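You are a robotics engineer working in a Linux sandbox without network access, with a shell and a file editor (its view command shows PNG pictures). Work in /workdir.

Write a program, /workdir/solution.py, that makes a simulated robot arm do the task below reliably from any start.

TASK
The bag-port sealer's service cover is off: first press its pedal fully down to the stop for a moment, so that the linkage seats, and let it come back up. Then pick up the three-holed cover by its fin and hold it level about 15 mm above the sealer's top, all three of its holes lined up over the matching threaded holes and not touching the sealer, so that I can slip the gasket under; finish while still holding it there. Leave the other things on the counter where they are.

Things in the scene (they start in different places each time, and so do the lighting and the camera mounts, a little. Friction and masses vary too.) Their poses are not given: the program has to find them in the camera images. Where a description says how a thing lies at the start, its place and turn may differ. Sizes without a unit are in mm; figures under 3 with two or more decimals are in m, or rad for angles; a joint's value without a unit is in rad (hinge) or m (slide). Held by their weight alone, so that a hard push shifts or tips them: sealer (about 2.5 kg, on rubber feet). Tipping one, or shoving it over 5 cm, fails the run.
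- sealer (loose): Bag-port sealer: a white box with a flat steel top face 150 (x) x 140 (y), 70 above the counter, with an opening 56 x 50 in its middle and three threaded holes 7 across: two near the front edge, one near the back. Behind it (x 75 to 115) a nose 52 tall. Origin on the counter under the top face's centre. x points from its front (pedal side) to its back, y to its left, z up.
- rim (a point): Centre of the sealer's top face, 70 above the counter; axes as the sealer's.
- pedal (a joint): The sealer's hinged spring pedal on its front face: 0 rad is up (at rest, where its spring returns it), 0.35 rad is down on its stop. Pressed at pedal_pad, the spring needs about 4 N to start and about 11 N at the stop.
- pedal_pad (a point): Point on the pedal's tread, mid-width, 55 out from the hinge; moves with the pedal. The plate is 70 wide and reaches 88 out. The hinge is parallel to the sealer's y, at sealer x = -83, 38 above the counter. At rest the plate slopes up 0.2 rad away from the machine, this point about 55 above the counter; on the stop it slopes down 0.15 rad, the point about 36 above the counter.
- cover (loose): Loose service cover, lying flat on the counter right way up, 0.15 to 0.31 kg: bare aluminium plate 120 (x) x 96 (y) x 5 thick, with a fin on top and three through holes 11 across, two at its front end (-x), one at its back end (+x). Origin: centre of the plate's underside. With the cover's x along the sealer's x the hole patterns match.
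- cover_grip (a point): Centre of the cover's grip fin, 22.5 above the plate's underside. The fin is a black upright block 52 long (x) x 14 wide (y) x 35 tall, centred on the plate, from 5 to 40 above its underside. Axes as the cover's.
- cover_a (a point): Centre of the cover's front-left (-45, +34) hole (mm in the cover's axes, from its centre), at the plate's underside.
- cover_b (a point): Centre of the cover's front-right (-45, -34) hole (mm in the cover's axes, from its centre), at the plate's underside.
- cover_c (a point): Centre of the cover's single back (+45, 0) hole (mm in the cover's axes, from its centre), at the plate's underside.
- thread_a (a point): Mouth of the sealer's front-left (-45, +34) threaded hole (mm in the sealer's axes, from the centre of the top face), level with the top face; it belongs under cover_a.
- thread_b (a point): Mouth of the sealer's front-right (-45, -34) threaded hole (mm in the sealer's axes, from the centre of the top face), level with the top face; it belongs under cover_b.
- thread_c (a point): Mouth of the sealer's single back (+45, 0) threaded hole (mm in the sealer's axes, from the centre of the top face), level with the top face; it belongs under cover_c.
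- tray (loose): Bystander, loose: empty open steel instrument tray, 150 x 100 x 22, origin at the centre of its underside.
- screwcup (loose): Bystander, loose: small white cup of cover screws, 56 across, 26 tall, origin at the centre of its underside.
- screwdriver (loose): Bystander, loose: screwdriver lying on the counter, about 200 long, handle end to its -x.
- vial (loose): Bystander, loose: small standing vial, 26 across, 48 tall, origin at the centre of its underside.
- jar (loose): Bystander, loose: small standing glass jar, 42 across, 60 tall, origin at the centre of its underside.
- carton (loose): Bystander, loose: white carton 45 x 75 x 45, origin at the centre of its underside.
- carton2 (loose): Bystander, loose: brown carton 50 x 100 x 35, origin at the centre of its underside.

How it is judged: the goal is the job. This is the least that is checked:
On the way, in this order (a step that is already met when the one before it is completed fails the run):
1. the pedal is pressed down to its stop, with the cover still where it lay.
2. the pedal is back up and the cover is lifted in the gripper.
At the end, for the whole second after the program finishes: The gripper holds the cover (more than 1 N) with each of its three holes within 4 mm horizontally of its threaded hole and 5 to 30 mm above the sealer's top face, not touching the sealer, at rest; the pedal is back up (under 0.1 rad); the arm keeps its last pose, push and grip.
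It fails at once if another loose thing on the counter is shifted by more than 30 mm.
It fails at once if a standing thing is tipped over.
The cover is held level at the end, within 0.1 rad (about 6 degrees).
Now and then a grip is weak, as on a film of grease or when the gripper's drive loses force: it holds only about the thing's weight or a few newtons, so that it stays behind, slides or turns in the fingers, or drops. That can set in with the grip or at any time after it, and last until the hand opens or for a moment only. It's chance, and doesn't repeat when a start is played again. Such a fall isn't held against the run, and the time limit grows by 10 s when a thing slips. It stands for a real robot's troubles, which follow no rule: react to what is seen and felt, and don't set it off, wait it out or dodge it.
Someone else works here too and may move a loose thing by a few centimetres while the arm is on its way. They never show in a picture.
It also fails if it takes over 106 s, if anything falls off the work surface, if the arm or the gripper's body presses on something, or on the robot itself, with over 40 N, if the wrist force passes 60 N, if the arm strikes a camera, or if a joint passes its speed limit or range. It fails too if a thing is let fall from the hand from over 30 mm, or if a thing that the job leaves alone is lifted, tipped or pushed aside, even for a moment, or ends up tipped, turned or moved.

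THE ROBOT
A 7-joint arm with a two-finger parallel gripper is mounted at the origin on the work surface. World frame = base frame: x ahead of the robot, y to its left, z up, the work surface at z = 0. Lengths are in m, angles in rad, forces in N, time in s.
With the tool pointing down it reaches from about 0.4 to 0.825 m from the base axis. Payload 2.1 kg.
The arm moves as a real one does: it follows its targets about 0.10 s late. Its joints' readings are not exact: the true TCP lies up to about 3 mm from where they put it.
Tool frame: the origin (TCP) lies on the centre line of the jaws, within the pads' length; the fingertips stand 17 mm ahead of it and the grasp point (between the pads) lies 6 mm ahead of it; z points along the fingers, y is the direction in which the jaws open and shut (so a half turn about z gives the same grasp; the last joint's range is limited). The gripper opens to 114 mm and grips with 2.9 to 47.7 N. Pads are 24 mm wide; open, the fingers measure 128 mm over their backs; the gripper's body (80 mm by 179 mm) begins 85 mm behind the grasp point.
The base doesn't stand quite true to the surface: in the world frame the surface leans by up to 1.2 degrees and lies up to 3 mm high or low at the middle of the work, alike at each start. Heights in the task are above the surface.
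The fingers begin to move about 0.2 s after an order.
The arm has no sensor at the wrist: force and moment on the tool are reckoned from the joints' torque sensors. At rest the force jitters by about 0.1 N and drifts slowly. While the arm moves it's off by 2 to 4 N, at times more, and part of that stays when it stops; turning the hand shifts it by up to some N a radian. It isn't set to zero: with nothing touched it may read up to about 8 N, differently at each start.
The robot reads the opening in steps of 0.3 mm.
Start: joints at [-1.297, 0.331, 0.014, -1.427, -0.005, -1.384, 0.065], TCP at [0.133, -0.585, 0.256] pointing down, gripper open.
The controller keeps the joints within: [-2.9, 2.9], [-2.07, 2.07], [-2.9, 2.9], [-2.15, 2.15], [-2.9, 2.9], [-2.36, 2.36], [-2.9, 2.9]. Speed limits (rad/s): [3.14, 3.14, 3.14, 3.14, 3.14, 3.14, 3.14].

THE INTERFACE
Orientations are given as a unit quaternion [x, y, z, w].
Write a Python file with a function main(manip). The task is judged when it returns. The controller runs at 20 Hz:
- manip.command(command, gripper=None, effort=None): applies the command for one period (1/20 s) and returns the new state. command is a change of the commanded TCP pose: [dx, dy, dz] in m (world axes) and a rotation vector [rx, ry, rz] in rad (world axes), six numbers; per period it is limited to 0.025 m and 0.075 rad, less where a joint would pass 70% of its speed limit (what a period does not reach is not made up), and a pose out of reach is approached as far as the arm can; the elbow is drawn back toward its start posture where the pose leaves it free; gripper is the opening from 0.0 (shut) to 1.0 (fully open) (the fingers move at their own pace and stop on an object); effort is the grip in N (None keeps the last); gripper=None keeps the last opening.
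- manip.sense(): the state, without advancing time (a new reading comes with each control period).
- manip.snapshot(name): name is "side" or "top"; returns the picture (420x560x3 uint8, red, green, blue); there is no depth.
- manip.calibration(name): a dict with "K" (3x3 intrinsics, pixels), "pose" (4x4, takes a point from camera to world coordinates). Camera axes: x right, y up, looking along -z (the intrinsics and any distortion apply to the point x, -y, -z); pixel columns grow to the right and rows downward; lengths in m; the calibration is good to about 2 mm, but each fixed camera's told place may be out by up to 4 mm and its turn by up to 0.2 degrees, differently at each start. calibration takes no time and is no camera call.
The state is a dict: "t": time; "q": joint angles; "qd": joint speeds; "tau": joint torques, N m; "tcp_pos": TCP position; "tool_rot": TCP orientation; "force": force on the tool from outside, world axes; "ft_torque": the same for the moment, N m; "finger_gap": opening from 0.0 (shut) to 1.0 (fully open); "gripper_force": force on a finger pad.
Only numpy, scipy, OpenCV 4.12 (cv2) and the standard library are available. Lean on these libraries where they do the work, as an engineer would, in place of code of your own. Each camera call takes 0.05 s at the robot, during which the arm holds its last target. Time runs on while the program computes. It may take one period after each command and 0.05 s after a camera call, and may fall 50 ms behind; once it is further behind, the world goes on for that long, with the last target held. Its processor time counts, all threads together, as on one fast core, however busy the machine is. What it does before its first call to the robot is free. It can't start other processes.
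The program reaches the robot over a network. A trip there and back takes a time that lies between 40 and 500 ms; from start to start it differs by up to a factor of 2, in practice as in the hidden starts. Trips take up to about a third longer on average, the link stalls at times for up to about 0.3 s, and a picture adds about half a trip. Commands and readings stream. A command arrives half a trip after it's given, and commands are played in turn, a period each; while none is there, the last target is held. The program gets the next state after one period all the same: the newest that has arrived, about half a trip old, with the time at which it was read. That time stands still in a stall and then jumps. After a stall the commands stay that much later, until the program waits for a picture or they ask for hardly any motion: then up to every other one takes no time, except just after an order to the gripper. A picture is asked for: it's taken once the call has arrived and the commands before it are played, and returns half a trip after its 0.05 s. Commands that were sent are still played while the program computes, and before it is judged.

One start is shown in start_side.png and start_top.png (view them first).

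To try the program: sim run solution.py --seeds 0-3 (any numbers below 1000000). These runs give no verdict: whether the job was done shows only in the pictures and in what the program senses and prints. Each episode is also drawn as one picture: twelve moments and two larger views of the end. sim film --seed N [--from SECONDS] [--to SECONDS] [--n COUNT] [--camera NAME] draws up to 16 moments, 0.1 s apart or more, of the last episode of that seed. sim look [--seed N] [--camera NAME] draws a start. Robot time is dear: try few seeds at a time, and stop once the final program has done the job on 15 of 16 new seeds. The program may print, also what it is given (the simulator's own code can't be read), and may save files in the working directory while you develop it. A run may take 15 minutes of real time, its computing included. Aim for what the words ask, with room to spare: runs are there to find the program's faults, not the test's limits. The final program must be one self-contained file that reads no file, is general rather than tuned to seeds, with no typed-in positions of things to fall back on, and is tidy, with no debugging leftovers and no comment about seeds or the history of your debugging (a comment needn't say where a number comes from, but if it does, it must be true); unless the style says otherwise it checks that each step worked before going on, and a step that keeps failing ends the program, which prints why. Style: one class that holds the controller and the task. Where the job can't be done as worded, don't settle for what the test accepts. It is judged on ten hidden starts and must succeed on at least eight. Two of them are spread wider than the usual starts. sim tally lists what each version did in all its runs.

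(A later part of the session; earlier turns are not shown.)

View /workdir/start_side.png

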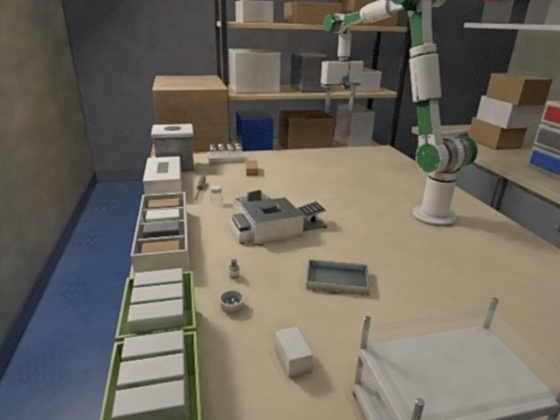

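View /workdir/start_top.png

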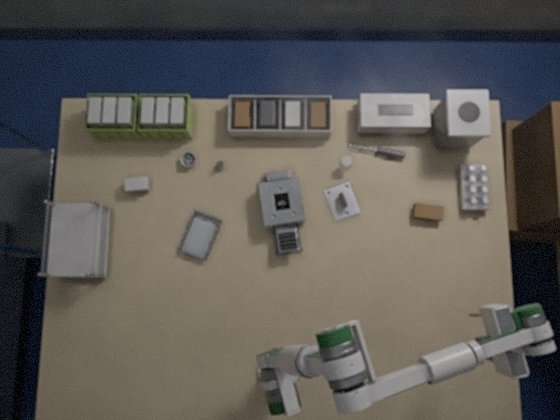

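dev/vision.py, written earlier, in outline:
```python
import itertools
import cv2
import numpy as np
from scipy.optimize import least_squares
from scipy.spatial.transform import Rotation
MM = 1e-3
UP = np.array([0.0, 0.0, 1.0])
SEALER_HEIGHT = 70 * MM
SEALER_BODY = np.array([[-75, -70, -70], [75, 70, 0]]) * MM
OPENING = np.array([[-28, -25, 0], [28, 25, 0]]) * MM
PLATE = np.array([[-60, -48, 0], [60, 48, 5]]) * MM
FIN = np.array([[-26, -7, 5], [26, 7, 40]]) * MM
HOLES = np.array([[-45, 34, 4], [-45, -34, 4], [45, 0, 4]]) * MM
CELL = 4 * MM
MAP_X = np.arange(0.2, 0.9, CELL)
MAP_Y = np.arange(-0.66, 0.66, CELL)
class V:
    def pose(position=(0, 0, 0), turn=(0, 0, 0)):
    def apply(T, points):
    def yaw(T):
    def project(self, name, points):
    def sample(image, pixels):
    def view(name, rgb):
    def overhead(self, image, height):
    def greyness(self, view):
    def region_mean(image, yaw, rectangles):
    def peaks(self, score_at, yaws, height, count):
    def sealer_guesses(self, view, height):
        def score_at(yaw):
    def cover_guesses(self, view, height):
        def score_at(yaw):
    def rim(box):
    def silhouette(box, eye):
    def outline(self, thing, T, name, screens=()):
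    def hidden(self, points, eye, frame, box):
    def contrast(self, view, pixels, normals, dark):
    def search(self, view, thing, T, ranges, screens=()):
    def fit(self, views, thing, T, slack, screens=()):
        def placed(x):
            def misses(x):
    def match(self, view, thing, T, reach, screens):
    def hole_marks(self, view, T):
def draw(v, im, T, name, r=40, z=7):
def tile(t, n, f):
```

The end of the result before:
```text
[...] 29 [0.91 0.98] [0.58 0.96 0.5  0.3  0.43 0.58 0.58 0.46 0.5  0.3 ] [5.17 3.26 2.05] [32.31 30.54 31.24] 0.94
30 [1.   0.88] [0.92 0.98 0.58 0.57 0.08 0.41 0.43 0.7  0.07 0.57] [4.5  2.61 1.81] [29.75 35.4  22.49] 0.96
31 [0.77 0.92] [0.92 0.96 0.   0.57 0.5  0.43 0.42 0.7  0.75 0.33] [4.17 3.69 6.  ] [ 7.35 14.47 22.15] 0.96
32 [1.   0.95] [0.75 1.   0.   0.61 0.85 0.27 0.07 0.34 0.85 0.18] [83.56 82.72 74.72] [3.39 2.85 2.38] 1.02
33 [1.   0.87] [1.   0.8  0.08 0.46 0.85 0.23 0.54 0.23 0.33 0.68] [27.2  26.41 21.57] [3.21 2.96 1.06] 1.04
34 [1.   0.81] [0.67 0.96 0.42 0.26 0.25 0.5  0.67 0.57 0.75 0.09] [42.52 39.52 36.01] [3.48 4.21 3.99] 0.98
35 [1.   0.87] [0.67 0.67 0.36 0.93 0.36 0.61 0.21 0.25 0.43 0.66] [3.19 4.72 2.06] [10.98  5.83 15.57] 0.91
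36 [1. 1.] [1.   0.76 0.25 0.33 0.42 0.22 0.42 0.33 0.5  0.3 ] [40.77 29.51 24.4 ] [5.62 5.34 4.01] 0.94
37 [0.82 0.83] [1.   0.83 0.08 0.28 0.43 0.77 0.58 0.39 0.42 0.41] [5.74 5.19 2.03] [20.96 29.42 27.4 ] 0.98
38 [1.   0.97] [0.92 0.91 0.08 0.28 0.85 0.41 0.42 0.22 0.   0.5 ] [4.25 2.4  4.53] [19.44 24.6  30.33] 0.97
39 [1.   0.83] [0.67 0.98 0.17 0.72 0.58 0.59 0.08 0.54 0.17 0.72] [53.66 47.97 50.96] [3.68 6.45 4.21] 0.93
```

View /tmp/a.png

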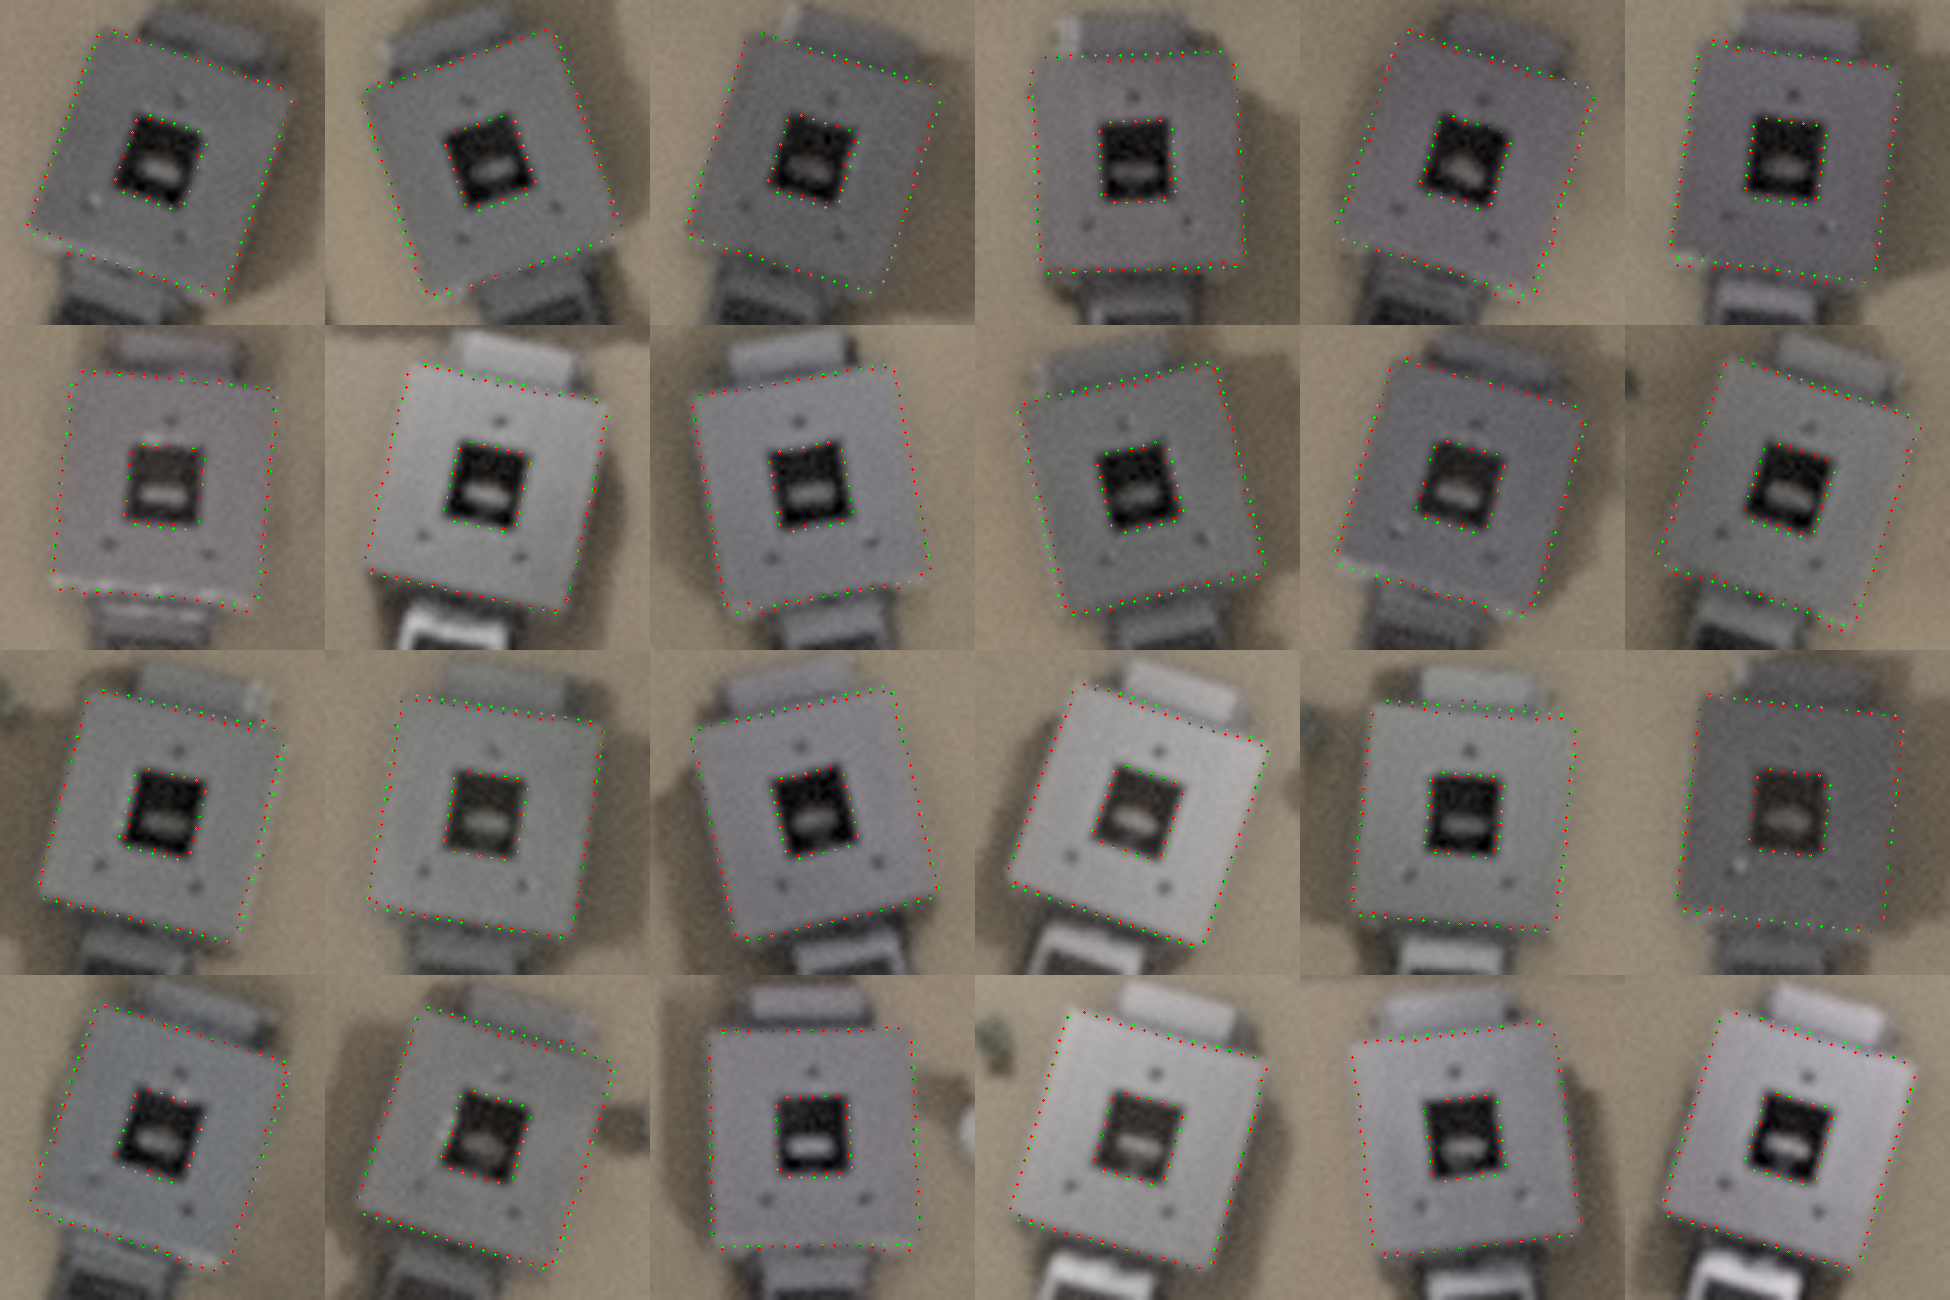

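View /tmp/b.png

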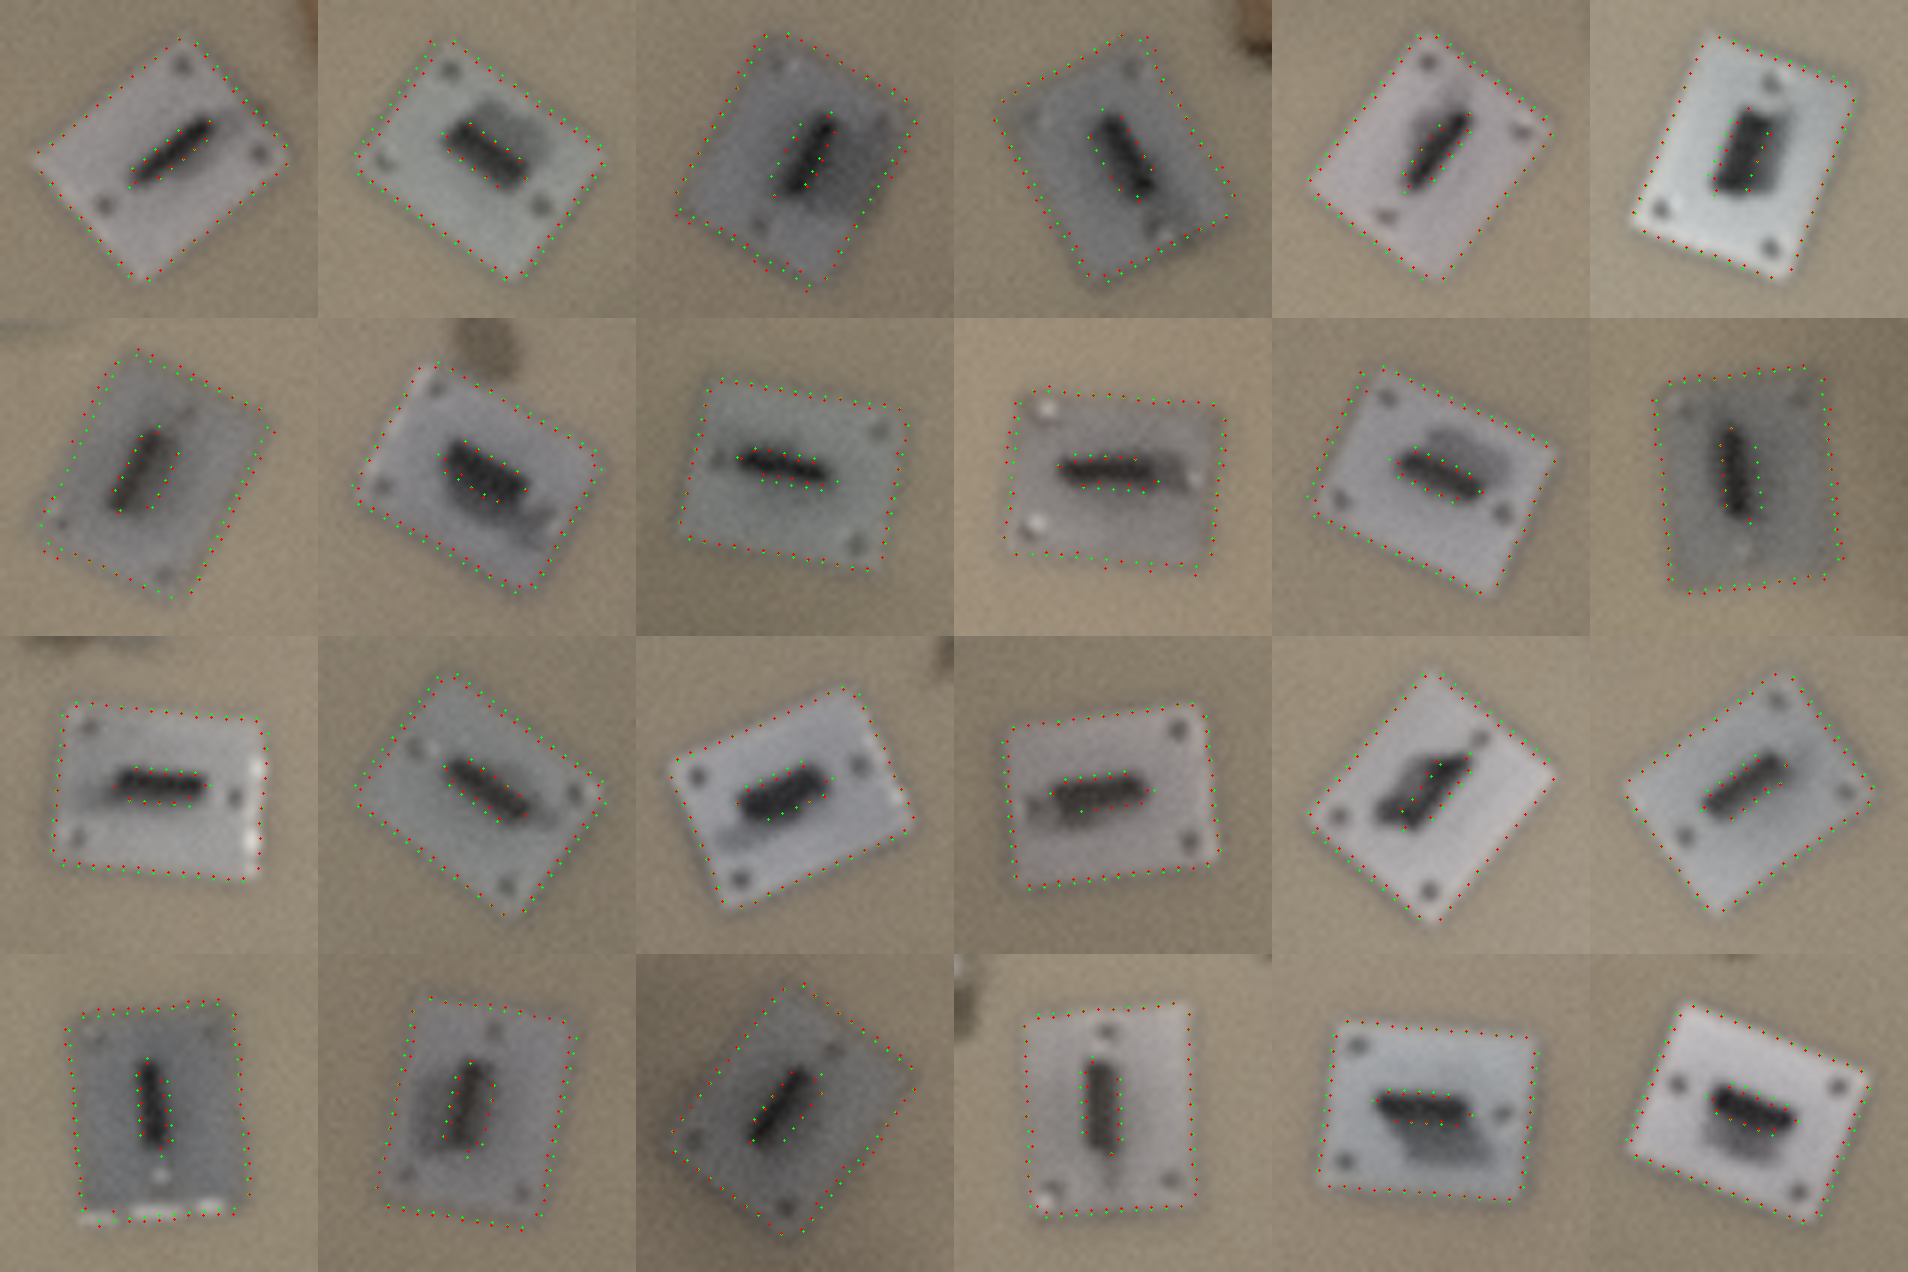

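```bash
cd /workdir; sed '/^def draw/,$d' dev/vision.py > dev/probe2.py; cat >> dev/probe2.py <<'E'
import pickle
R=Rotation
def down(yaw): return R.from_euler('z',yaw)*R.from_euler('x',np.pi)
def main(m):
    v=V();v.cameras=cal={n:m.calibration(n) for n in ('top','side')}
    log=[];pics=[];st=m.sense(); C=dict(p=st['tcp_pos'].copy(),r=R.from_quat(st['tool_rot']),tag='')
    def cmd(d,**k):
        s=m.command(d,**k); C['p']=C['p']+d[:3]; C['r']=R.from_rotvec(d[3:])*C['r']; log.append((C['tag'],C['p'].copy(),C['r'].as_quat(),s)); return s
    def wait(t,**k):
        for i in range(int(t*20)): s=cmd(np.zeros(6),**k)
        return s
    def sync():
        s=wait(1.2);C['p']=s['tcp_pos'].copy();C['r']=R.from_quat(s['tool_rot'])
    def move(p,r,v=.3,w=.9,**k):
        d=np.r_[np.array(p)-C['p'],(r*C['r'].inv()).as_rotvec()]
        n=int(max(np.linalg.norm(d[:3])/v,np.linalg.norm(d[3:])/w,.2)*1.5*20)
        u=np.linspace(0,1,n+1);u=np.diff(u*u*(3-2*u))
        for x in u: cmd(d*x,**k)
    def snap(tag,names=('top','side')):
        wait(.3)
        for n in names: pics.append((tag,n,m.snapshot(n),m.sense()))
    snap('start')
    w=v.view('top',pics[0][2]);S,q=v.fit([w],'sealer',v.sealer_guesses(w,.07)[0],[.01,.01,0,0,0,.1]);print(S,q)
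    yaw=v.yaw(S);P=lambda x,y,z:v.apply(S,[x,y,z-.07])
    move([.42,-.35,.22],down(-.6)); move(P(-.145,0,.12),down(yaw));sync();move(P(-.145,0,.058),down(yaw));snap('straddle')
    for y in (0,8,-8,4,-4,12,-12):
        C['tag']=f'g{y}';move(P(-.145,y*1e-3,.058),down(yaw));s0=wait(.9);s=wait(1.6,gripper=0.5,effort=2.9)
        print(y,'free',v.apply(np.linalg.inv(S),s0['tcp_pos']).round(5)*1e3,'shut',v.apply(np.linalg.inv(S),s['tcp_pos']).round(5)*1e3,round(s['finger_gap']*114,2),round(s['gripper_force'],2),((s['force']-s0['force'])@S[:3,:3]).round(1))
        if y==8: snap('gauge',['side'])
        wait(.5,gripper=1.,effort=10)
    C['tag']='turn';move(P(-.145,0,.16),down(yaw));snap('after');p=P(-.03,0,.18);move(p,down(yaw));az=np.arctan2(p[1],p[0])
    move(p,down(az-2.6))
    for a in (2.8,3.0,3.2):
        move(p,down(az-a),w=.4);s=wait(1.2);M=R.from_quat(s['tool_rot']).as_matrix()
        print(a,s['q'].round(3),(s['tcp_pos']-p).round(4),(R.from_quat(s['tool_rot'])*C['r'].inv()).as_rotvec().round(3))
    pickle.dump((cal,log,pics,S),open('/workdir/data/p2.pkl','wb'))
E
time sim run dev/probe2.py --seeds 3
```

```text
seed 3: ran (46.53 s, 0.49 s of it while the program computed)
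  peaks (forces smoothed over 0.04 s; joint_speed as a share of its limit): {'wrist_N': 8.76, 'joint_speed': 0.28}; upsets: ['cover was moved 25 mm at 3.3 s']
  printed:
    [[ 0.99842231 -0.05615054  0.          0.63377572]
     [ 0.05615054  0.99842231  0.         -0.0855841 ]
     [ 0.          0.          1.          0.07      ]
     [ 0.          0.          0.          1.        ]] (np.float64(1.0), np.float64(0.8412698412698413))
    0 free [-1.4495e+02  8.0000e-02 -1.2010e+01] shut [-144.51    3.56  -12.01] 70.35 2.9 [-0.1  3.8 -0.3]
    8 free [-144.62    7.94  -12.01] shut [-145.63    4.22  -11.52] 70.64 2.9 [-0.7 -3.2 -0.6]
    -8 free [-144.61   -8.06  -11.84] shut [-144.67   -2.42  -12.15] 82.41 2.89 [3.5 5.1 0.6]
    4 free [-144.23    4.4   -11.91] shut [-145.37    0.36  -11.47] 70.93 2.92 [ 2.2 -4.2 -2.5]
    -4 free [-144.8    -3.89  -11.9 ] shut [-144.64   -0.21  -12.09] 71.22 2.89 [-1.3  3.8 -0.5]
    12 free [-144.47   12.08  -11.88] shut [-146.42    4.23  -11.17] 70.93 2.9 [-0.3 -6.1  0. ]
    -12 free [-144.53  -11.89  -11.86] shut [-144.82   -6.46  -12.27] 91.03 2.9 [0.1 4.6 0.2]
    2.8 [ 0.088  0.443 -0.238 -1.47   0.107 -1.242  2.781] [0.0002 0.0001 0.0001] [-0.     0.001 -0.   ]
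    3.0 [ 0.247  0.514 -0.483 -1.43   0.242 -1.257  2.886] [0.0003 0.0001 0.0002] [0.    0.001 0.   ]
    3.2 [ 0.451  0.69  -0.887 -1.373  0.534 -1.326  2.893] [0.0004 0.0001 0.0002] [0. 0. 0.]
seed 3 drawn, picture: /workdir/pics/film_4_3.png
1 run

real	0m36.325s
user	0m0.018s
sys	0m0.014s
```

```bash
cd /workdir; cat > dev/v3.py <<'E'
import pickle,numpy as np,cv2,sys
from scipy.spatial.transform import Rotation as R
np.set_printoptions(precision=2,suppress=True,linewidth=200)
cal,log,pics,S=pickle.load(open('data/p2.pkl','rb'))
for i,(tag,p,q,s) in enumerate(log):
    if tag.startswith('g') and i%2==0 and (s['finger_gap']<.97 or i%8==0): print(tag,round(s['t'],2),(s['tcp_pos']-S[:3,3])@S[:3,:3]*1e3,(R.from_quat(s['tool_rot'])*R.from_quat(q).inv()).as_rotvec()*1e3,s['force'].round(1),round(s['finger_gap']*114,1),round(s['gripper_force'],1))
sys.path.insert(0,'dev');from vision import *
v=V();v.cameras=cal;t=[]
for tag,n,im,s in pics:
    w=v.view(n,im);T=v.search(w,'sealer',S,[np.arange(-.012,.013,.002),[0],np.arange(-.012,.013,.002),[0],[0],[0]]) if n=='side' else S
    T,q=v.fit([w],'sealer',T,[.01,.01,0,0,0,.02] if n=='top' else [.01,0,.01,0,0,.02]);print(tag,n,(np.linalg.inv(S)@T)[:3,3]*1e3,(v.yaw(T)-v.yaw(S))*1e3,q);t.append(draw(v,im,T@v.pose(),n,60,4))
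tile(t,4,'/tmp/a.png')
E
python3 dev/v3.py
```

View /tmp/a.png

```text
g0 8.26 [-144.69    0.03  -11.87] [-0.04 -0.69  0.1 ] [-0.3 -0.9  0.8] 114.0 0.0
g0 8.67 [-146.73    0.35  -13.05] [0.41 2.79 0.04] [-0.   0.5 -0.4] 114.0 0.0
g0 9.04 [-145.04    0.09  -12.06] [ 0.06 -0.08  0.12] [-1.1  1.4 -0.8] 114.0 0.0
g0 9.44 [-144.73    0.03  -11.9 ] [-0.   -0.61  0.09] [-1.8  1.4 -0.8] 114.0 0.0
g0 9.83 [-144.68    0.02  -11.88] [-0.01 -0.74  0.08] [-1.8  1.4 -0.5] 100.5 0.0
g0 9.96 [-144.71    0.03  -11.87] [-0.   -0.64  0.08] [-1.9  1.5 -0.3] 83.9 0.0
g0 10.07 [-144.54    3.59  -12.07] [5.02 0.77 5.04] [-1.4  4.8 -1.1] 70.4 2.7
g0 10.14 [-144.53    3.64  -12.03] [4.29 1.12 5.51] [-1.5  3.8 -0.8] 70.4 2.9
g0 10.24 [-144.52    3.58  -12.02] [4.04 1.14 5.86] [-1.   4.7 -0.8] 70.4 2.9
g0 10.35 [-144.5     3.56  -12.01] [3.66 1.21 6.57] [-1.4  5.2 -0.9] 70.4 2.9
g0 10.46 [-144.5     3.56  -12.01] [3.64 1.23 6.54] [-1.6  5.4 -1. ] 70.4 2.9
g0 10.54 [-144.5     3.56  -12.01] [3.64 1.23 6.54] [-1.4  5.5 -0.9] 70.4 2.9
g0 10.63 [-144.5     3.56  -12.01] [3.64 1.24 6.54] [-1.6  5.6 -1. ] 70.4 2.9
g0 10.77 [-144.5     3.56  -12.01] [3.64 1.24 6.54] [-1.4  5.4 -1.1] 70.4 2.9
g0 10.87 [-144.51    3.56  -12.01] [3.64 1.25 6.54] [-1.4  5.4 -1.3] 70.4 2.9
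g0 10.96 [-144.51    3.56  -12.01] [3.64 1.26 6.55] [-1.5  5.5 -1. ] 70.4 2.9
g0 11.07 [-144.51    3.56  -12.01] [3.64 1.27 6.54] [-1.4  5.4 -1.1] 70.4 2.9
g0 11.08 [-144.5     3.56  -12.01] [3.64 1.26 6.54] [-1.3  5.5 -1.2] 70.4 2.9
g8 11.22 [-144.51    3.59  -12.01] [3.69 1.28 6.61] [-1.3  5.4 -1.3] 70.1 10.0
g8 11.35 [-144.46    1.94  -11.9 ] [0.8  0.45 7.1 ] [-1.6  3.9 -1.2] 73.8 1.1
g8 11.46 [-145.05   -2.61  -11.69] [-3.53 -1.18  0.6 ] [-1.8  1.7 -1.3] 87.0 0.0
g8 11.57 [-145.18   -2.72  -11.76] [-2.86 -1.18 -1.55] [-2.6  1.7 -1.5] 101.7 0.0
g8 11.87 [-143.46    4.53  -11.82] [-0.7  -1.56  0.21] [-0.7 -0.6 -1.2] 114.0 0.0
g8 12.23 [-144.4     7.9   -12.27] [-0.12  0.11 -0.48] [-0.2 -0.4 -0.6] 114.0 0.0
g8 12.62 [-144.8     8.01  -11.9 ] [-0.03 -0.54 -0.07] [-0.  0. -1.] 114.0 0.0
g8 13.07 [-145.26    8.11  -11.75] [ 0.03 -0.6   0.04] [-0.7  0.4 -1.3] 108.5 0.0
g8 13.17 [-145.36    8.13  -11.72] [ 0.04 -0.61  0.04] [-0.9  0.3 -1. ] 95.9 0.0
g8 13.27 [-145.45    8.14  -11.69] [ 0.04 -0.62  0.04] [-0.9  0.1 -1.3] 82.7 0.0
g8 13.37 [-145.71    4.08  -11.47] [-6.28 -1.49  4.22] [ 1.8 -0.1 -4.4] 70.4 2.8
g8 13.47 [-145.79    4.15  -11.53] [-6.25 -0.86  1.  ] [-0.4 -2.7 -2. ] 70.4 2.9
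g8 13.57 [-145.79    4.12  -11.53] [-5.08 -0.93 -0.24] [ 0.1 -1.2 -1.8] 70.4 2.9
g8 13.66 [-145.74    4.1   -11.5 ] [-4.16 -1.12 -2.13] [ 0.7 -1.  -1.9] 70.4 2.9
g8 13.77 [-145.69    4.14  -11.49] [-4.1  -0.92 -3.1 ] [-0.4 -2.4 -1.4] 70.4 2.9
g8 13.86 [-145.66    4.21  -11.51] [-4.35 -0.55 -3.25] [-0.3 -3.8 -1.2] 70.6 2.9
g8 13.96 [-145.64    4.23  -11.52] [-4.26 -0.48 -3.75] [-0.5 -3.8 -0.8] 70.6 2.9
g8 14.07 [-145.63    4.22  -11.52] [-4.22 -0.49 -4.14] [-0.7 -3.6 -1. ] 70.6 2.9
g8 14.14 [-145.62    4.22  -11.52] [-4.21 -0.5  -4.36] [-0.8 -3.6 -1. ] 70.6 2.9
g8 14.26 [-145.61    4.22  -11.52] [-4.2  -0.52 -4.5 ] [-0.7 -3.5 -0.9] 70.6 2.9
g8 14.95 [-145.61    4.22  -11.52] [-4.2  -0.54 -4.51] [-0.9 -3.4 -0.9] 70.6 2.9
g8 15.07 [-145.61    4.22  -11.52] [-4.2  -0.54 -4.52] [-1.  -3.5 -1. ] 70.6 2.9
g8 15.18 [-145.61    4.22  -11.52] [-4.2  -0.54 -4.51] [-0.9 -3.5 -1. ] 70.6 2.9
g8 15.28 [-145.62    4.19  -11.52] [-4.25 -0.51 -3.93] [-1.2 -3.1 -1.2] 70.4 10.0
g8 15.36 [-145.62    4.2   -11.51] [-4.27 -0.55 -3.95] [-1.  -3.2 -1.2] 70.4 10.0
g-8 15.47 [-145.59    4.53  -11.53] [-3.28 -0.7  -5.29] [-0.4 -1.9 -1.5] 71.2 2.1
g-8 15.57 [-145.44    9.02  -11.74] [ 2.65  1.76 -4.3 ] [-0.9 -2.8  0.2] 80.7 0.5
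g-8 15.63 [-145.54   13.36  -11.84] [5.36 5.27 0.77] [ 0.4 -0.8  3.1] 89.3 0.6
g-8 15.78 [-143.47   14.06  -12.14] [ 6.7  -0.68 -0.39] [ 1.3 -0.1  0.4] 108.3 0.0
g-8 16.03 [-144.05    1.73  -12.15] [ 2.17 -0.56  2.87] [-2.   0.9 -1.9] 114.0 0.0
g-8 16.48 [-144.71   -8.54  -11.89] [ 0.06 -1.19 -1.81] [-1.7 -0.2  1.3] 114.0 0.0
g-8 16.87 [-144.67   -7.84  -11.84] [ 0.18 -0.81  0.19] [-3.3  0.1 -0.7] 114.0 0.0
g-8 17.27 [-144.69   -8.35  -11.85] [-0.22 -0.71 -0.39] [-1.7  1.3  0.2] 105.7 0.0
g-8 17.36 [-144.74   -8.37  -11.85] [-0.07 -0.66 -0.24] [-2.1  0.4  1.3] 95.0 1.7
g-8 17.47 [-144.75   -3.39  -12.16] [ 7.77  1.72 -0.4 ] [ 0.1  5.9 -0.7] 84.4 3.0
g-8 17.57 [-144.74   -2.99  -12.16] [ 7.63  2.04 -0.33] [ 0.1  6.  -0.6] 83.6 2.9
g-8 17.62 [-144.73   -2.92  -12.15] [ 7.51  2.11 -0.16] [ 0.2  5.4 -0.4] 83.6 2.9
g-8 17.77 [-144.7    -2.7   -12.15] [7.5  2.19 0.5 ] [ 0.4  5.7 -0.4] 83.0 2.9
g-8 17.88 [-144.69   -2.62  -12.15] [7.51 2.23 0.69] [ 0.6  6.  -0.2] 83.0 2.9
g-8 17.94 [-144.69   -2.57  -12.15] [7.52 2.25 0.76] [0.6 6.  0. ] 82.7 2.9
g-8 18.07 [-144.67   -2.49  -12.15] [7.52 2.28 1.04] [0.5 5.7 0.1] 82.7 2.9
g-8 18.18 [-144.67   -2.44  -12.15] [7.53 2.3  1.13] [0.8 5.5 0.1] 82.4 2.9
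g-8 18.27 [-144.66   -2.36  -12.15] [7.64 2.32 1.25] [0.9 5.1 0.5] 82.4 2.9
g-8 18.38 [-144.66   -2.3   -12.15] [7.67 2.34 1.32] [1.4 5.1 0.4] 82.1 2.9
g-8 18.48 [-144.66   -2.24  -12.15] [7.71 2.37 1.38] [ 1.3  4.8 -0. ] 82.1 2.9
g-8 18.53 [-144.65   -2.21  -12.15] [7.74 2.37 1.51] [1.5 4.6 0.1] 82.1 2.9
g-8 18.68 [-145.32   -1.59  -12.26] [ 8.42  4.95 11.73] [ 0.6  5.5 -0.5] 70.4 10.0
g4 18.74 [-145.32   -1.62  -12.27] [ 8.23  4.99 11.41] [ 0.2  6.5 -0. ] 70.4 10.0
g4 18.84 [-145.35   -5.38  -11.92] [1.06 3.61 9.43] [-0.5  3.7 -0.1] 78.7 0.4
g4 18.98 [-144.81   -9.31  -11.69] [-2.46 -1.16  2.75] [-1.1  0.9 -0.1] 96.2 0.0
g4 19.05 [-144.49   -9.36  -11.71] [-2.39 -2.25  1.77] [-1.3  0.8 -0.2] 106.2 0.0
g4 19.26 [-144.14   -8.16  -11.73] [-1.94 -2.46 -5.53] [-2.3 -0.6  1.8] 114.0 0.0
g4 19.66 [-143.94    4.16  -12.11] [-0.06 -1.35  0.74] [-0.6 -2.  -0.7] 114.0 0.0
g4 20.07 [-144.35    4.54  -11.89] [ 0.06 -0.99  1.29] [-0.2 -0.3  0.2] 114.0 0.0
g4 20.46 [-144.67    4.07  -11.83] [-0.11 -0.75  0.1 ] [-1.2 -0.1 -0.3] 114.0 0.0
g4 20.57 [-144.71    4.04  -11.82] [-0.08 -0.75  0.05] [-1.2 -0.1 -0.1] 107.7 0.0
g4 20.66 [-144.73    4.03  -11.82] [-0.06 -0.75  0.04] [-1.3 -0.2 -0.2] 95.9 0.0
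g4 20.76 [-144.75    4.03  -11.81] [-0.04 -0.75  0.04] [-1.4 -0.2 -0.1] 82.7 0.0
g4 20.86 [-145.05   -0.92  -11.58] [-5.18 -2.74  0.47] [ 1.9 -0.2 -2.7] 70.6 3.0
g4 20.98 [-145.31   -0.22  -11.56] [-5.74 -1.23  0.48] [ 1.1 -1.6 -2.8] 70.6 2.9
g4 21.07 [-145.32   -0.2   -11.54] [-5.   -1.7  -0.52] [ 1.5 -2.3 -2.8] 70.6 2.9
g4 21.14 [-145.31   -0.19  -11.52] [-4.49 -2.14 -1.54] [ 1.5 -2.4 -2.7] 70.9 2.9
g4 21.27 [-145.28   -0.18  -11.46] [-4.   -2.71 -3.36] [ 1.8 -3.1 -3. ] 70.9 3.0
g4 21.36 [-145.36    0.28  -11.46] [-3.7  -2.08 -4.27] [ 2.3 -4.1 -2.4] 70.9 2.9
g4 21.47 [-145.37    0.36  -11.47] [-3.81 -1.92 -4.2 ] [ 2.4 -4.8 -2.7] 70.9 2.9
g4 21.57 [-145.37    0.36  -11.47] [-3.86 -1.91 -4.16] [ 2.6 -5.2 -2.6] 70.9 2.9
g4 21.68 [-145.37    0.37  -11.47] [-3.9 -1.9 -4.1] [ 2.4 -5.2 -2.6] 70.9 2.9
g4 21.77 [-145.37    0.38  -11.47] [-3.94 -1.89 -4.06] [ 2.4 -5.2 -2.5] 70.9 2.9
g4 21.84 [-145.37    0.38  -11.47] [-3.96 -1.88 -4.03] [ 2.5 -5.2 -2.5] 70.9 2.9
g4 21.98 [-145.4     0.58  -11.48] [-3.63 -1.74 -4.36] [ 2.2 -5.2 -2.2] 70.6 10.0
g-4 22.04 [-145.4     0.58  -11.48] [-3.69 -1.74 -4.32] [ 2.4 -5.3 -2.4] 70.6 10.0
g-4 22.17 [-145.67    3.45  -11.62] [ 0.36  0.79 -3.87] [-0.4 -3.5  1.1] 77.0 0.8
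g-4 22.24 [-145.6     8.08  -11.97] [4.88 3.67 0.02] [-1.6 -2.1  1.4] 86.4 0.5
g-4 22.35 [-145.27   11.61  -12.18] [10.17  4.24 -1.69] [-0.6  0.   1.8] 100.8 0.0
g-4 22.48 [-144.19   10.37  -12.14] [6.69 0.88 2.85] [-2.2  0.8  0.4] 112.6 0.0
g-4 22.83 [-145.24   -2.65  -11.83] [ 1.21 -0.29  0.16] [-1.2  2.8 -0.2] 114.0 0.0
g-4 23.27 [-144.8    -3.95  -11.9 ] [ 0.18 -0.55 -0.3 ] [0.5 3.  0.2] 114.0 0.0
g-4 23.67 [-144.74   -4.05  -11.88] [-0.   -0.62 -0.13] [ 0.6  2.8 -0.2] 114.0 0.0
g-4 23.88 [-144.74   -4.07  -11.88] [-0.04 -0.62 -0.11] [0.4 2.7 0. ] 105.7 0.0
g-4 23.95 [-144.74   -4.07  -11.88] [-0.04 -0.62 -0.11] [0.4 2.9 0.2] 95.9 0.0
g-4 24.02 [-144.74   -4.07  -11.88] [-0.04 -0.62 -0.11] [0.5 2.9 0.1] 85.9 0.0
g-4 24.18 [-144.63   -0.2   -12.08] [6.16 1.31 3.7 ] [-1.3  6.1 -0.6] 71.2 2.9
g-4 24.23 [-144.63   -0.44  -12.07] [5.83 1.2  3.61] [-1.9  5.9 -0.5] 71.5 2.8
g-4 24.36 [-144.64   -0.24  -12.09] [6.19 1.29 3.48] [-1.6  7.2  0. ] 71.2 2.9
g-4 24.46 [-144.64   -0.27  -12.09] [6.13 1.28 3.48] [-1.3  7.  -0.1] 71.2 2.9
g-4 24.57 [-144.64   -0.26  -12.09] [6.14 1.29 3.51] [-1.1  6.8  0.1] 71.2 2.9
g-4 24.66 [-144.64   -0.24  -12.09] [6.16 1.3  3.53] [-1.1  7.   0.1] 71.2 2.9
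g-4 24.77 [-144.64   -0.24  -12.09] [6.16 1.3  3.53] [-1.   6.4 -0.2] 71.2 2.9
g-4 24.87 [-144.64   -0.2   -12.09] [6.21 1.31 3.55] [-1.1  6.8 -0.4] 71.2 2.9
g-4 24.97 [-144.64   -0.19  -12.09] [6.22 1.32 3.56] [-0.9  6.8 -0.4] 71.2 2.9
g-4 25.07 [-144.64   -0.2   -12.09] [6.21 1.31 3.56] [-0.9  7.2 -0. ] 71.2 2.9
g-4 25.18 [-144.65   -0.01  -12.1 ] [6.8  1.37 3.74] [-1.5 11.2 -1.9] 70.4 13.4
g-4 25.24 [-144.64   -0.16  -12.1 ] [6.21 1.38 4.56] [-0.9  7.4 -0.5] 70.4 10.0
g12 25.36 [-144.64   -0.16  -12.1 ] [6.26 1.37 4.55] [-0.7  7.2 -0.3] 70.4 10.0
g12 25.47 [-144.42   -3.46  -11.81] [-0.73 -0.29  6.33] [-0.3  1.   0.5] 78.7 0.0
g12 25.57 [-144.56   -4.56  -11.75] [-1.48 -0.86  2.29] [-1.3  1.8 -1.2] 91.6 0.0
g12 25.67 [-144.57   -4.69  -11.75] [-1.52 -0.99  1.58] [-1.3  1.2 -0.8] 105.1 0.0
g12 26.04 [-143.98    8.9   -12.35] [-0.46 -0.17 -3.68] [-2.3 -1.1  0.4] 114.0 0.0
g12 26.48 [-144.45   12.06  -11.89] [-0.46 -0.85  0.  ] [-0.7  0.2 -0.6] 114.0 0.0
g12 26.88 [-144.44   12.48  -11.88] [ 0.15 -0.95  0.98] [-0.5 -0.4 -0.6] 114.0 0.0
g12 27.18 [-144.58   12.17  -11.84] [ 0.03 -1.    0.37] [-0.1 -0.8 -0.7] 104.5 0.0
g12 27.25 [-144.61   12.11  -11.84] [ 0.   -1.    0.25] [-0.3 -0.6 -0.8] 95.0 0.0
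g12 27.37 [-145.68    4.72  -11.26] [-8.7  -2.73  1.99] [ 0.7 -2.4 -1.9] 79.3 1.7
g12 27.47 [-146.47    3.97  -11.19] [-8.96 -1.23 -2.77] [-0.6 -2.  -0.8] 70.6 3.0
g12 27.56 [-146.46    4.03  -11.15] [-8.44 -1.39 -3.73] [-0.8 -3.5 -1.5] 70.6 2.9
g12 27.68 [-146.43    4.19  -11.17] [-8.04 -1.38 -4.7 ] [-0.6 -5.2 -1.1] 70.9 2.9
g12 27.77 [-146.42    4.19  -11.17] [-8.04 -1.37 -4.71] [-0.4 -5.4 -1.2] 70.9 2.9
g12 27.82 [-146.42    4.18  -11.17] [-8.06 -1.38 -4.71] [-0.5 -5.6 -1.4] 70.9 2.9
g12 27.97 [-146.42    4.2   -11.17] [-8.01 -1.38 -4.74] [-0.3 -5.9 -0.9] 70.9 2.9
g12 28.06 [-146.42    4.22  -11.17] [-7.95 -1.39 -4.8 ] [-0.6 -5.8 -1. ] 70.9 2.9
g12 28.15 [-146.42    4.23  -11.17] [-7.91 -1.39 -4.83] [-0.6 -5.8 -0.9] 70.9 2.9
g12 28.27 [-146.42    4.35  -11.17] [-7.89 -1.31 -4.65] [-0.6 -6.2 -0.8] 71.2 2.9
g12 28.36 [-146.43    4.41  -11.17] [-7.89 -1.26 -4.52] [-0.5 -6.3 -0.8] 71.2 2.9
g12 28.47 [-146.46    4.36  -11.17] [-7.93 -1.19 -4.83] [-1.2 -5.6 -0.8] 70.4 9.9
g12 28.57 [-146.47    4.44  -11.17] [-8.1  -1.07 -4.52] [-0.6 -6.4 -0.3] 70.4 10.0
g-12 28.68 [-146.47    4.77  -11.18] [-6.95 -1.09 -5.22] [-1.3 -4.9  0.2] 71.2 2.3
g-12 28.76 [-146.42    8.71  -11.6 ] [-1.16  0.66 -5.52] [-1.  -0.6 -0. ] 79.8 0.5
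g-12 28.86 [-146.49   15.22  -11.96] [4.53 5.69 2.  ] [-0.4 -2.7  0.1] 92.8 0.5
g-12 28.96 [-146.03   18.91  -12.17] [ 9.43  5.92 -0.44] [-0.7 -1.6  0.1] 106.2 0.0
g-12 29.27 [-144.77   -1.9   -11.8 ] [ 2.55 -0.76  4.4 ] [-2.4  0.3  1.3] 114.0 0.0
g-12 29.67 [-144.42  -11.92  -11.85] [-0.01 -2.03 -0.39] [0.7 1.1 0.9] 114.0 0.0
g-12 30.05 [-144.7   -12.01  -11.88] [-0.18 -0.89  0.09] [0.3 1.1 1.9] 114.0 0.0
g-12 30.45 [-144.71  -12.01  -11.93] [-0.02 -0.6   0.37] [0.4 0.7 1.8] 108.5 0.0
g-12 30.57 [-145.01   -7.96  -12.21] [ 6.69  2.71 -5.8 ] [-0.1  5.7  0.3] 93.9 3.0
g-12 30.68 [-144.86   -7.11  -12.23] [ 7.19  3.34 -3.05] [-0.3  5.9  0.3] 92.2 2.9
g-12 30.75 [-144.87   -6.93  -12.25] [ 7.33  3.58 -3.33] [-0.2  6.   1.1] 91.9 2.9
g-12 30.86 [-144.86   -6.84  -12.25] [ 7.38  3.64 -3.12] [-0.4  5.8  1.3] 91.6 2.9
g-12 30.95 [-144.85   -6.77  -12.26] [ 7.44  3.7  -3.  ] [-0.2  6.   1.7] 91.6 2.9
g-12 31.07 [-144.85   -6.69  -12.26] [ 7.5   3.77 -2.85] [-0.2  5.9  1.5] 91.3 2.9
g-12 31.16 [-144.84   -6.62  -12.27] [ 7.55  3.82 -2.75] [-0.   5.7  1.7] 91.3 2.9
g-12 31.24 [-144.83   -6.57  -12.27] [ 7.59  3.86 -2.65] [0.  5.7 1.7] 91.3 2.9
g-12 31.36 [-144.83   -6.49  -12.27] [ 7.65  3.92 -2.51] [-0.2  5.7  1.2] 91.0 2.9
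g-12 31.47 [-144.82   -6.42  -12.27] [ 7.7   3.98 -2.39] [-0.1  5.8  1.4] 90.7 2.9
g-12 31.57 [-144.81   -6.35  -12.28] [ 7.75  4.04 -2.27] [-0.1  5.7  1.7] 90.7 2.9
g-12 31.68 [-144.81   -6.29  -12.28] [ 7.81  4.1  -2.27] [-0.2  5.6  1.5] 90.7 2.9
g-12 31.77 [-144.81   -6.24  -12.28] [ 7.84  4.15 -2.17] [-0.1  5.3  1.8] 90.5 2.9
g-12 31.88 [-145.48   -4.64  -12.5 ] [ 9.23  7.27 11.34] [-1.4  4.4  1.5] 70.6 9.9
start top [0.09 0.02 0.  ] -0.012316819421646918 (np.float64(1.0), np.float64(0.8095238095238095))
start side [-2.    0.   -7.36] 6.889510183779965 (np.float64(0.625), np.float64(0.8823529411764706))
straddle top [-0.79 -0.22  0.  ] 8.70772638611575 (np.float64(1.0), np.float64(0.7619047619047619))
straddle side [-1.85  0.   -7.42] 6.205073883759529 (np.float64(0.625), np.float64(0.8823529411764706))
gauge side [-2.01  0.   -7.4 ] 8.291229835635697 (np.float64(0.625), np.float64(0.9019607843137255))
after top [-2.11 -3.83  0.  ] 26.979904011243285 (np.float64(0.8), np.float64(0.7301587301587301))
after side [-2.62  0.   -5.53] 33.11516248983543 (np.float64(0.625), np.float64(0.9019607843137255))
```

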